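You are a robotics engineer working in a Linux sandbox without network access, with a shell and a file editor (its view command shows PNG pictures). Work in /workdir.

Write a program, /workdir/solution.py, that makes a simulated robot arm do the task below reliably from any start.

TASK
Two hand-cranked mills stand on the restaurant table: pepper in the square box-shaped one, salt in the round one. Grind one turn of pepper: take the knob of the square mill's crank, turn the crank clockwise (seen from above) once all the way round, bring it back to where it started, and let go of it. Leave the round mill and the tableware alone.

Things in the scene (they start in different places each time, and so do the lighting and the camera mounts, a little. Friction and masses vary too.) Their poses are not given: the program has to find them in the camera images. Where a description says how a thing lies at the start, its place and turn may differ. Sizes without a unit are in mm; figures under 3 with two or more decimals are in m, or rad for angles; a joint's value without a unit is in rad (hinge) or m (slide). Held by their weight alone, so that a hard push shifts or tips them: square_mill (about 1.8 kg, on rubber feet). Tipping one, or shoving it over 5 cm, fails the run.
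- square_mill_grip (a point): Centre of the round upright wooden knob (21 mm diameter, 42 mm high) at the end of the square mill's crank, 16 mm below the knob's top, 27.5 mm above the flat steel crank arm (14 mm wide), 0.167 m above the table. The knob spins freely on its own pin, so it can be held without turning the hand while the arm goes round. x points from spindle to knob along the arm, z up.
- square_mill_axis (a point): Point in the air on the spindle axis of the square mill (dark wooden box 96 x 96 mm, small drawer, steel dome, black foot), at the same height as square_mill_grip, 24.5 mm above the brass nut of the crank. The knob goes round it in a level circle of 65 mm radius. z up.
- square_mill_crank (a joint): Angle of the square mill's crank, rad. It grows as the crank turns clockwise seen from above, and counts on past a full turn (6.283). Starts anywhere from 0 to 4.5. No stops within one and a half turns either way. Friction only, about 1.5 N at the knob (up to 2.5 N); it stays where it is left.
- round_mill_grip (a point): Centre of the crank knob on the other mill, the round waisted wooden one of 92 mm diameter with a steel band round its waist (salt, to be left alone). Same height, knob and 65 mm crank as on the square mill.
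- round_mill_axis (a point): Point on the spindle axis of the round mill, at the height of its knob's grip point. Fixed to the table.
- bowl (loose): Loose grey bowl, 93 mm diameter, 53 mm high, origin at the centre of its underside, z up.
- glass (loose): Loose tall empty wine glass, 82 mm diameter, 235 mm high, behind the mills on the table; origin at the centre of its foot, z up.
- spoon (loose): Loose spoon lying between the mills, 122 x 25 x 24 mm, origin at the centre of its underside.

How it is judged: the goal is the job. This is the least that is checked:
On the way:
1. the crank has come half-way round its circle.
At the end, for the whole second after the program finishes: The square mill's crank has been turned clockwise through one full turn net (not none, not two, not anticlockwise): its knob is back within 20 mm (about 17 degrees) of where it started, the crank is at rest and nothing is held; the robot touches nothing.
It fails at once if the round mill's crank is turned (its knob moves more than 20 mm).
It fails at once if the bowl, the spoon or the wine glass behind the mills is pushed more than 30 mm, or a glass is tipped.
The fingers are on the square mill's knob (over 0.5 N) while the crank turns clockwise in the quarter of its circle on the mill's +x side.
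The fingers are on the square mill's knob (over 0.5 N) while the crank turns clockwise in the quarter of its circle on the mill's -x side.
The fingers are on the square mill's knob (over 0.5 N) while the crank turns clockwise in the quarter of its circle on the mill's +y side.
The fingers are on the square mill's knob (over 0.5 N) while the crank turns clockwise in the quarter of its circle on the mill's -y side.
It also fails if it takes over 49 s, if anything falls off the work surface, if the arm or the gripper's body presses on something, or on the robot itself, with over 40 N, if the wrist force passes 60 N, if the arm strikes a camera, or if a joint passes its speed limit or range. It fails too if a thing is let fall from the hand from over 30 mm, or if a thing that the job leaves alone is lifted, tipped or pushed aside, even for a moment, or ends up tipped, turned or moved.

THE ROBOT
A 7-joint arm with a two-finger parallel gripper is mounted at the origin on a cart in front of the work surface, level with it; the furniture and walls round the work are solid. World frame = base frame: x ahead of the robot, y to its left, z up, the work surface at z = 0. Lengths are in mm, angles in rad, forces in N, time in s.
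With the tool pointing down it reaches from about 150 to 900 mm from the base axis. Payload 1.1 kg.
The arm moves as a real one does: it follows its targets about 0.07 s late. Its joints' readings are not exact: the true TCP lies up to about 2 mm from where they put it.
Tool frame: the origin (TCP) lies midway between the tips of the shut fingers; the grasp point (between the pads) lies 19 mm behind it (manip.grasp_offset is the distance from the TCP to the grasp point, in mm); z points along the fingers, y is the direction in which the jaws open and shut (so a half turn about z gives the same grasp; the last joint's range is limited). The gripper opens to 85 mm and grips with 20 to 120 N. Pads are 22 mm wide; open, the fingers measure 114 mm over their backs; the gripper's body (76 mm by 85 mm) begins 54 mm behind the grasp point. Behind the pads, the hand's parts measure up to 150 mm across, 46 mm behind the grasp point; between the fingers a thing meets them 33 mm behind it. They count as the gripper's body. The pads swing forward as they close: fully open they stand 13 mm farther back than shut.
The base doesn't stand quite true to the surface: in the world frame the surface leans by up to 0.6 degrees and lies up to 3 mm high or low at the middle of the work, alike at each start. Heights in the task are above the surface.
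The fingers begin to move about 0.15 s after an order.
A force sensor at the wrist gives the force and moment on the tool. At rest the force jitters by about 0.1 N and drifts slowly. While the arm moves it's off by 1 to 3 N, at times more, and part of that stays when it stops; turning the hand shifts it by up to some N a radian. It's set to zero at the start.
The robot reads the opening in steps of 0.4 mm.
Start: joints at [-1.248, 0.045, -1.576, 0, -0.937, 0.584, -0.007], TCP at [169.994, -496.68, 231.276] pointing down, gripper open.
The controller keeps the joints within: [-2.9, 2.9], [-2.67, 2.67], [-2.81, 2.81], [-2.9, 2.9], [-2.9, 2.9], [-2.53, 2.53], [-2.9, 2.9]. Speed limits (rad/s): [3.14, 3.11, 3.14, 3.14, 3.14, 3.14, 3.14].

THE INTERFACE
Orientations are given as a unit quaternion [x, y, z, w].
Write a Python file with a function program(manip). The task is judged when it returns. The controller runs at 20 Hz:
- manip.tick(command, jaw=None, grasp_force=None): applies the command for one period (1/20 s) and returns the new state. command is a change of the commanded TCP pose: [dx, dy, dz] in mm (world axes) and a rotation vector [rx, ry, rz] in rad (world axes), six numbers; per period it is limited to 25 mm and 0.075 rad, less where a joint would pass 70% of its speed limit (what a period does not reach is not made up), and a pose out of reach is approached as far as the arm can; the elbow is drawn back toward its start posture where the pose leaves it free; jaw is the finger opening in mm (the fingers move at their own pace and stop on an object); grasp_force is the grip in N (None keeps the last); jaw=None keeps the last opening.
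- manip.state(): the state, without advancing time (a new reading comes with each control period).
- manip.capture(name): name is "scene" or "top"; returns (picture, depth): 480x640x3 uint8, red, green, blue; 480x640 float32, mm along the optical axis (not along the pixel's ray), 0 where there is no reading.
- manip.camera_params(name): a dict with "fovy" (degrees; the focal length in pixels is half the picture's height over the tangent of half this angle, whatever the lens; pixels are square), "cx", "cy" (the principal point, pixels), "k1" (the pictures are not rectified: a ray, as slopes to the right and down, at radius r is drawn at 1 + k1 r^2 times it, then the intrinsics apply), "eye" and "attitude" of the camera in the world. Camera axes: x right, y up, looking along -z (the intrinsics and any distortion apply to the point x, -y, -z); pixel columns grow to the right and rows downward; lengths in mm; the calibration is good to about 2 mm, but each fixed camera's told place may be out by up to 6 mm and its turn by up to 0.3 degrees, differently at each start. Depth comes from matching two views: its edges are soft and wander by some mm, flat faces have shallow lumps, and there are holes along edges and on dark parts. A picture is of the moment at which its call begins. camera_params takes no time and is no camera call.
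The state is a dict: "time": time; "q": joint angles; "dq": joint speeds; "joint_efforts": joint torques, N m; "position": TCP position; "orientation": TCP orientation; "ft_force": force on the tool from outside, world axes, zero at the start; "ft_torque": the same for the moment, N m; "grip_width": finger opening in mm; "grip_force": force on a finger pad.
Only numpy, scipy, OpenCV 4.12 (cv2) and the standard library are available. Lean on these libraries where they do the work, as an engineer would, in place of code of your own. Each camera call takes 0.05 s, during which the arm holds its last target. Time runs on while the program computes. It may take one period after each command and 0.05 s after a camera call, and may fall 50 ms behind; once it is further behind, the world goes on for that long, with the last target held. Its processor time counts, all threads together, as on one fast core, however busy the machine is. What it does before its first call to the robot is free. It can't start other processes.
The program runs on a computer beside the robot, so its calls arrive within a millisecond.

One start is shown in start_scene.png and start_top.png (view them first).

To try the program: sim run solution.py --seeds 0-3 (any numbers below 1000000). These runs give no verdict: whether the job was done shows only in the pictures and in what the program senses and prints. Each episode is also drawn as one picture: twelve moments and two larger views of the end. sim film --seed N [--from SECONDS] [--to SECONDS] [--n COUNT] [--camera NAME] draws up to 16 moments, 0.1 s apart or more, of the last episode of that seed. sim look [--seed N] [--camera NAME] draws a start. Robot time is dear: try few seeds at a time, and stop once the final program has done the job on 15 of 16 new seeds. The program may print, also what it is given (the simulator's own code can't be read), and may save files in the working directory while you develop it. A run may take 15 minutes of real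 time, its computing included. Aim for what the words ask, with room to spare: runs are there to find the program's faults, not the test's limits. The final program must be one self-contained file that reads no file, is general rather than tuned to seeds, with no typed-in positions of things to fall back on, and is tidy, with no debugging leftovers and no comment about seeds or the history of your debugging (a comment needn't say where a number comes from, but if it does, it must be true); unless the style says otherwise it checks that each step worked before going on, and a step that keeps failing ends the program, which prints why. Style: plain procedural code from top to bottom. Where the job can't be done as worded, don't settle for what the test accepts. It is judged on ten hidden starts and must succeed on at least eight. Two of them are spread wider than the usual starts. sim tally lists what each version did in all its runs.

View /workdir/start_scene.png

View /workdir/start_top.png

```bash
cd /workdir; ls -la; sim --help; sim run --help; python3 -c "import matplotlib; print(matplotlib.__version__)"; nproc
```

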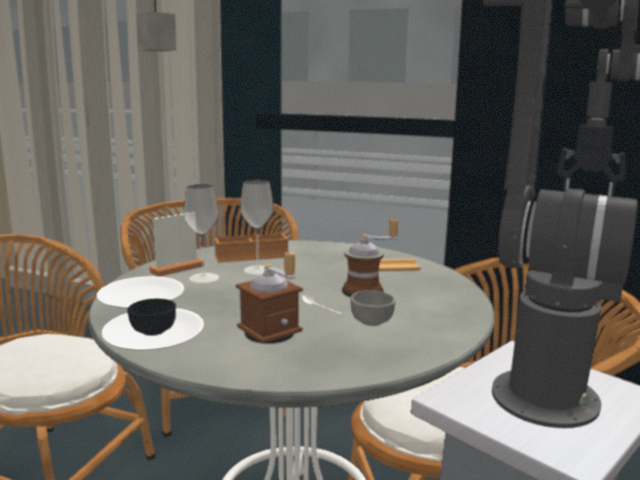

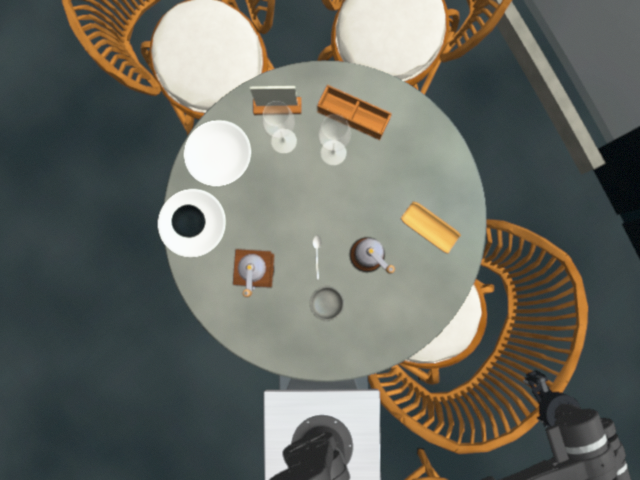

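```text
total 884
drwxr-xr-x  3 agent agent   4096 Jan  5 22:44 .
drwxr-xr-x 23 root  root    4096 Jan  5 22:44 ..
drwxr-xr-x  2 agent agent   4096 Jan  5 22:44 pics
-rw-r--r--  1 agent agent 488472 Jan  1  1970 start_scene.png
-rw-r--r--  1 agent agent 400056 Jan  1  1970 start_top.png
usage: sim [-h] {run,look,film,tally} ...

positional arguments:
  {run,look,film,tally}

options:
  -h, --help            show this help message and exit
usage: sim run [-h] [--seeds SEEDS] [--film] program

positional arguments:
  program

options:
  -h, --help     show this help message and exit
  --seeds SEEDS
  --film
4
Traceback (most recent call last):
  File "<string>", line 1, in <module>
    import matplotlib; print(matplotlib.__version__)
    ^^^^^^^^^^^^^^^^^
ModuleNotFoundError: No module named 'matplotlib'
```

```bash
cd /workdir; mkdir -p data; cat > grab.py <<'E'
import numpy as np, pickle, os, time
def program(manip):
    d={'state':manip.state()}
    for n in ('top','scene'):
        d[n]=[manip.capture(n) for _ in range(6)]
        d[n+'_p']=manip.camera_params(n)
    k=int(abs(d['top_p']['eye'][0]*1000))%100000
    print(k,d['state'],d['top_p'],d['scene_p'])
    pickle.dump(d,open('data/%d.pkl'%k,'wb'))
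E
sim run grab.py --seeds 0-7; ls data pics; sim look --help; sim film --help
```

```text
seed 0: ran (1.95 s, 0.05 s of it while the program computed)
  peaks (forces smoothed over 0.04 s; joint_speed as a share of its limit): {'wrist_N': 0.07, 'joint_speed': 0.0}
  printed:
    17950 {'time': 0.0, 'q': array([-1.24849709e+00,  4.52003194e-02, -1.57651733e+00,  8.15295612e-05,
           -9.36933680e-01,  5.84397605e-01, -7.49688561e-03]), 'dq': array([-1.00043226e-03, -3.98048565e-04, -7.60575021e-04, -1.63933548e-05,
            1.26557297e-03,  2.74600867e-03,  3.97386198e-04]), 'joint_efforts': array([-2.00187068e-01, -2.28169698e+01,  2.68724017e+01, -7.26537444e-01,
            1.56169444e+00, -1.25861145e-02,  4.56649317e-03]), 'position': array([ 169.9031624 , -496.2970835 ,  230.59623085]), 'orientation': array([ 8.13586374e-01, -5.81443618e-01, -5.65294897e-04, -4.60745961e-04]), 'ft_force': array([0., 0., 0.]), 'ft_torque': array([-0.00210303, -0.00136032, -0.00316329]), 'grip_force': 0.0, 'grip_width': 85.352} {'fovy': 49.99470184728823, 'cx': 316.97402836370765, 'cy': 240.0870097785712, 'k1': -0.1198057104076792, 'eye': array([ 417.95073331,   10.91768493, 1424.51712629]), 'attitude': array([ 0.04328408, -0.03865617, -0.70510291,  0.70672631])} {'fovy': 46.38901599566783, 'cx': 319.63113824433594, 'cy': 249.06546014164005, 'k1': -0.10948258691046228, 'eye': array([-312.82294386,  796.29341477,  446.48983493]), 'attitude': array([-0.2475107 ,  0.54927273,  0.73945625, -0.3004037 ])}
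seed 1: ran (1.95 s, 0.05 s of it while the program computed)
  peaks (forces smoothed over 0.04 s; joint_speed as a share of its limit): {'wrist_N': 0.07, 'joint_speed': 0.0}
  printed:
    17750 {'time': 0.0, 'q': array([-1.24849504e+00,  4.52021930e-02, -1.57652018e+00,  7.94946636e-05,
           -9.36933102e-01,  5.84403013e-01, -7.50092636e-03]), 'dq': array([-8.35349866e-04,  2.12015984e-05,  1.39324538e-03,  9.60225969e-04,
            1.40728080e-03,  1.88910219e-03,  7.20812691e-04]), 'joint_efforts': array([-1.99521467e-01, -2.28120171e+01,  2.68747826e+01, -7.20641804e-01,
            1.56610625e+00, -1.06839293e-02,  4.48894715e-03]), 'position': array([ 169.90251048, -496.29438994,  230.59386307]), 'orientation': array([ 8.13588170e-01, -5.81441099e-01, -5.69757175e-04, -4.62730950e-04]), 'ft_force': array([0., 0., 0.]), 'ft_torque': array([ 0.00312156, -0.00714199,  0.00211303]), 'grip_force': 0.0, 'grip_width': 85.352} {'fovy': 49.99470184728823, 'cx': 316.97402836370765, 'cy': 240.0870097785712, 'k1': -0.1198057104076792, 'eye': array([4.17750863e+02, 2.64477424e-01, 1.41994415e+03]), 'attitude': array([-0.03316603,  0.03136687,  0.71319264, -0.69948009])} {'fovy': 46.38901599566783, 'cx': 319.63113824433594, 'cy': 249.06546014164005, 'k1': -0.10948258691046228, 'eye': array([-296.66655302,  814.65523709,  449.39597895]), 'attitude': array([-0.24778884,  0.54776958,  0.7330895 , -0.3180078 ])}
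seed 2: ran (1.9 s)
  peaks (forces smoothed over 0.04 s; joint_speed as a share of its limit): {'wrist_N': 0.07, 'joint_speed': 0.0}
  printed:
    3870 {'time': 0.0, 'q': array([-1.24849229e+00,  4.52022629e-02, -1.57651887e+00,  8.13389227e-05,
           -9.36935326e-01,  5.84404653e-01, -7.49956394e-03]), 'dq': array([ 0.00083221,  0.00047162,  0.0008509 , -0.0008394 ,  0.00126792,
            0.00131308,  0.00037185]), 'joint_efforts': array([-2.00276417e-01, -2.28165631e+01,  2.68673804e+01, -7.26591466e-01,
            1.56305129e+00, -1.22499815e-02, -7.90638805e-04]), 'position': array([ 169.90432432, -496.29286811,  230.59432187]), 'orientation': array([ 8.13588546e-01, -5.81440571e-01, -5.70276856e-04, -4.64244520e-04]), 'ft_force': array([0., 0., 0.]), 'ft_torque': array([ 0.00078616,  0.00410142, -0.00223379]), 'grip_force': 0.0, 'grip_width': 85.352} {'fovy': 49.99470184728823, 'cx': 316.97402836370765, 'cy': 240.0870097785712, 'k1': -0.1198057104076792, 'eye': array([ 403.87078357,   -7.4978746 , 1448.67715927]), 'attitude': array([-0.0442302 ,  0.0352168 ,  0.71650962, -0.69528226])} {'fovy': 46.38901599566783, 'cx': 319.63113824433594, 'cy': 249.06546014164005, 'k1': -0.10948258691046228, 'eye': array([-317.53317409,  795.92262008,  455.05449131]), 'attitude': array([-0.24175568,  0.54832405,  0.73515268, -0.31693132])}
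seed 3: ran (1.9 s)
  peaks (forces smoothed over 0.04 s; joint_speed as a share of its limit): {'wrist_N': 0.07, 'joint_speed': 0.0}
  printed:
    19147 {'time': 0.0, 'q': array([-1.24849427e+00,  4.52018951e-02, -1.57652091e+00,  8.11066000e-05,
           -9.36930351e-01,  5.84401935e-01, -7.49891931e-03]), 'dq': array([ 2.42932679e-04,  6.94426850e-04, -4.84145599e-05, -5.76558428e-04,
            7.20985924e-04,  3.45305885e-04,  2.24630249e-04]), 'joint_efforts': array([-1.95248132e-01, -2.28144481e+01,  2.68699662e+01, -7.31114537e-01,
            1.56292253e+00, -9.37530809e-03,  5.52259757e-03]), 'position': array([ 169.90389173, -496.29515825,  230.59383122]), 'orientation': array([ 8.13587787e-01, -5.81441636e-01, -5.67909465e-04, -4.62382900e-04]), 'ft_force': array([0., 0., 0.]), 'ft_torque': array([-0.00207754, -0.00288815, -0.00441648]), 'grip_force': 0.0, 'grip_width': 85.352} {'fovy': 49.99470184728823, 'cx': 316.97402836370765, 'cy': 240.0870097785712, 'k1': -0.1198057104076792, 'eye': array([ 419.14771699,   -7.88234777, 1443.67127414]), 'attitude': array([-0.03898412,  0.03087329,  0.71081738, -0.70161651])} {'fovy': 46.38901599566783, 'cx': 319.63113824433594, 'cy': 249.06546014164005, 'k1': -0.10948258691046228, 'eye': array([-308.00308346,  807.56294306,  459.46510571]), 'attitude': array([-0.23939825,  0.55399109,  0.72750661, -0.32636864])}
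seed 4: ran (1.9 s)
  peaks (forces smoothed over 0.04 s; joint_speed as a share of its limit): {'wrist_N': 0.07, 'joint_speed': 0.0}
  printed:
    19653 {'time': 0.0, 'q': array([-1.24849456e+00,  4.52022790e-02, -1.57651944e+00,  8.27458118e-05,
           -9.36932676e-01,  5.84401796e-01, -7.50335560e-03]), 'dq': array([-0.00019792, -0.00043183, -0.0003439 ,  0.00024985,  0.00115396,
            0.00080606,  0.0002217 ]), 'joint_efforts': array([-1.98499053e-01, -2.28205713e+01,  2.68681563e+01, -7.25683198e-01,
            1.56066948e+00, -5.72984806e-03, -1.99043063e-03]), 'position': array([ 169.90429448, -496.29470975,  230.59419494]), 'orientation': array([ 8.13588969e-01, -5.81439981e-01, -5.67874520e-04, -4.63371244e-04]), 'ft_force': array([0., 0., 0.]), 'ft_torque': array([ 0.00820325, -0.00589192,  0.00880936]), 'grip_force': 0.0, 'grip_width': 85.352} {'fovy': 49.99470184728823, 'cx': 316.97402836370765, 'cy': 240.0870097785712, 'k1': -0.1198057104076792, 'eye': array([ 4.19653526e+02, -5.08973306e-01,  1.41647415e+03]), 'attitude': array([-0.0429609 ,  0.04120556,  0.71725012, -0.69426849])} {'fovy': 46.38901599566783, 'cx': 319.63113824433594, 'cy': 249.06546014164005, 'k1': -0.10948258691046228, 'eye': array([-302.09881691,  818.93211688,  470.80618889]), 'attitude': array([-0.23672927,  0.54636704,  0.73759361, -0.31843049])}
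seed 5: ran (1.9 s)
  peaks (forces smoothed over 0.04 s; joint_speed as a share of its limit): {'wrist_N': 0.07, 'joint_speed': 0.0}
  printed:
    92876 {'time': 0.0, 'q': array([-1.24849412e+00,  4.52001114e-02, -1.57651997e+00,  7.79890475e-05,
           -9.36932287e-01,  5.84399227e-01, -7.50397478e-03]), 'dq': array([-4.25236480e-04, -9.31209369e-04,  5.17660979e-04, -3.39917229e-05,
            1.21859514e-03, -3.91622138e-04, -4.32823944e-04]), 'joint_efforts': array([-1.96433293e-01, -2.28217743e+01,  2.68726955e+01, -7.33394237e-01,
            1.55977576e+00, -1.34799774e-02,  6.58761662e-03]), 'position': array([ 169.9029141 , -496.29602659,  230.59512711]), 'orientation': array([ 8.13589348e-01, -5.81439454e-01, -5.67411671e-04, -4.60099811e-04]), 'ft_force': array([0., 0., 0.]), 'ft_torque': array([-0.00069327,  0.00185566,  0.00297465]), 'grip_force': 0.0, 'grip_width': 85.352} {'fovy': 49.99470184728823, 'cx': 316.97402836370765, 'cy': 240.0870097785712, 'k1': -0.1198057104076792, 'eye': array([ 3.92876404e+02, -1.20196928e+00,  1.44772792e+03]), 'attitude': array([-0.04618819,  0.04235186,  0.71295965, -0.69839925])} {'fovy': 46.38901599566783, 'cx': 319.63113824433594, 'cy': 249.06546014164005, 'k1': -0.10948258691046228, 'eye': array([-307.82581864,  824.30381371,  449.23430365]), 'attitude': array([-0.2540569 ,  0.55694309,  0.72622297, -0.31284132])}
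seed 6: ran (1.95 s, 0.05 s of it while the program computed)
  peaks (forces smoothed over 0.04 s; joint_speed as a share of its limit): {'wrist_N': 0.07, 'joint_speed': 0.0}
  printed:
    780 {'time': 0.0, 'q': array([-1.24849727e+00,  4.51997756e-02, -1.57652005e+00,  8.02295684e-05,
           -9.36936006e-01,  5.84404300e-01, -7.50043768e-03]), 'dq': array([ 0.0002029 , -0.0005202 , -0.00018588,  0.00033335,  0.00095076,
            0.00073708,  0.00032861]), 'joint_efforts': array([-1.94298920e-01, -2.28122737e+01,  2.68726130e+01, -7.25648976e-01,
            1.55758728e+00, -9.71129169e-03,  1.03106608e-03]), 'position': array([ 169.90123409, -496.2933024 ,  230.59498835]), 'orientation': array([ 8.13587369e-01, -5.81442218e-01, -5.70205216e-04, -4.63510567e-04]), 'ft_force': array([0., 0., 0.]), 'ft_torque': array([0.00360897, 0.00131334, 0.00167386]), 'grip_force': 0.0, 'grip_width': 85.352} {'fovy': 49.99470184728823, 'cx': 316.97402836370765, 'cy': 240.0870097785712, 'k1': -0.1198057104076792, 'eye': array([ 400.7806808 ,  -19.10663168, 1444.8363091 ]), 'attitude': array([ 0.04287478, -0.03468799, -0.69742994,  0.7145278 ])} {'fovy': 46.38901599566783, 'cx': 319.63113824433594, 'cy': 249.06546014164005, 'k1': -0.10948258691046228, 'eye': array([-295.36894216,  824.59758824,  472.86173715]), 'attitude': array([-0.24972755,  0.54815421,  0.73739941, -0.30562269])}
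seed 7: ran (1.9 s)
  peaks (forces smoothed over 0.04 s; joint_speed as a share of its limit): {'wrist_N': 0.07, 'joint_speed': 0.0}
  printed:
    18496 {'time': 0.0, 'q': array([-1.24849652e+00,  4.52023488e-02, -1.57652048e+00,  7.72039782e-05,
           -9.36932659e-01,  5.84399889e-01, -7.50054514e-03]), 'dq': array([ 0.00017958,  0.00016859,  0.00110079, -0.00066338,  0.00113699,
            0.00147385, -0.00020105]), 'joint_efforts': array([-1.90024612e-01, -2.28199973e+01,  2.68643759e+01, -7.21065770e-01,
            1.56030533e+00, -1.79107756e-02,  4.93050640e-03]), 'position': array([ 169.90120167, -496.2958963 ,  230.59367579]), 'orientation': array([ 8.13587663e-01, -5.81441809e-01, -5.69171930e-04, -4.60892912e-04]), 'ft_force': array([0., 0., 0.]), 'ft_torque': array([-0.00440538,  0.00295021,  0.00799232]), 'grip_force': 0.0, 'grip_width': 85.352} {'fovy': 49.99470184728823, 'cx': 316.97402836370765, 'cy': 240.0870097785712, 'k1': -0.1198057104076792, 'eye': array([ 418.4966128 ,   10.52851509, 1415.63058809]), 'attitude': array([-0.02701274,  0.0412913 ,  0.71107897, -0.70137867])} {'fovy': 46.38901599566783, 'cx': 319.63113824433594, 'cy': 249.06546014164005, 'k1': -0.10948258691046228, 'eye': array([-326.01047127,  802.92384453,  444.77545929]), 'attitude': array([-0.25369166,  0.55830107,  0.72647602, -0.31011781])}
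8 run
data:
17750.pkl
17950.pkl
18496.pkl
19147.pkl
19653.pkl
3870.pkl
780.pkl
92876.pkl

pics:
usage: sim look [-h] [--seed SEED] [--camera CAMERA]

options:
  -h, --help       show this help message and exit
  --seed SEED
  --camera CAMERA
usage: sim film [-h] [--seed SEED] [--from START] [--to STOP] [--n N]
                [--camera CAMERA]

options:
  -h, --help       show this help message and exit
  --seed SEED
  --from START
  --to STOP
  --n N
  --camera CAMERA
```

```bash
cd /workdir; i=0; for k in 17950 17750 3870 19147 19653 92876 780 18496; do mv data/$k.pkl data/s$i.pkl; i=$((i+1)); done
cat > v.py <<'E'
import pickle,numpy as np,cv2
from scipy.spatial.transform import Rotation as R
def cloud(dep,p):
    f=240/np.tan(np.radians(p['fovy'])/2)
    K=np.array([[f,0,p['cx']],[0,f,p['cy']],[0,0,1]])
    uv=np.mgrid[:480,:640][::-1].reshape(2,-1).T.astype(np.float32)
    s=cv2.undistortPoints(uv[:,None],K,np.array([p['k1'],0,0,0]))[:,0]
    r=np.c_[s[:,0],-s[:,1],-np.ones(len(s))]@R.from_quat(p['attitude']).as_matrix().T
    return (p['eye']+r*dep.reshape(-1,1)).reshape(480,640,3)
if __name__=='__main__':
  A=[];B=[];C=[];D=[]
  for i in range(8):
    d=pickle.load(open(f'data/s{i}.pkl','rb'))
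    for n,a,b,sl in (('top',A,B,np.s_[180:350,180:460]),('scene',C,D,np.s_[190:360,180:460])):
        im,dep=d[n][0]
        P=cloud(dep,d[n+'_p'])
        z=cv2.applyColorMap(np.clip((P[...,2]+20)/220*255,0,255).astype(np.uint8),cv2.COLORMAP_TURBO); z[dep==0]=0
        a.append(cv2.resize(np.hstack([im[sl][...,::-1],z[sl]]),None,fx=3,fy=3,interpolation=cv2.INTER_NEAREST))
        ds=np.array([x[1] for x in d[n]]); m=(ds>0).all(0)
        print(n,np.median(ds.std(0)[sl][m[sl]]))
  cv2.imwrite('a.png',np.vstack(A[:4]));cv2.imwrite('b.png',np.vstack(A[4:]));cv2.imwrite('c.png',np.vstack(C[:4]))
E
python3 v.py
```

View /workdir/a.png

View /workdir/b.png

View /workdir/c.png

```text
top 2.873363
scene 3.565873
top 2.865779
scene 3.4156308
top 2.9553246
scene 3.494493
top 2.942073
scene 3.550617
top 2.8422632
scene 3.353195
top 2.945813
scene 3.833053
top 2.9181771
scene 3.6870117
top 2.8586059
scene 4.073
```

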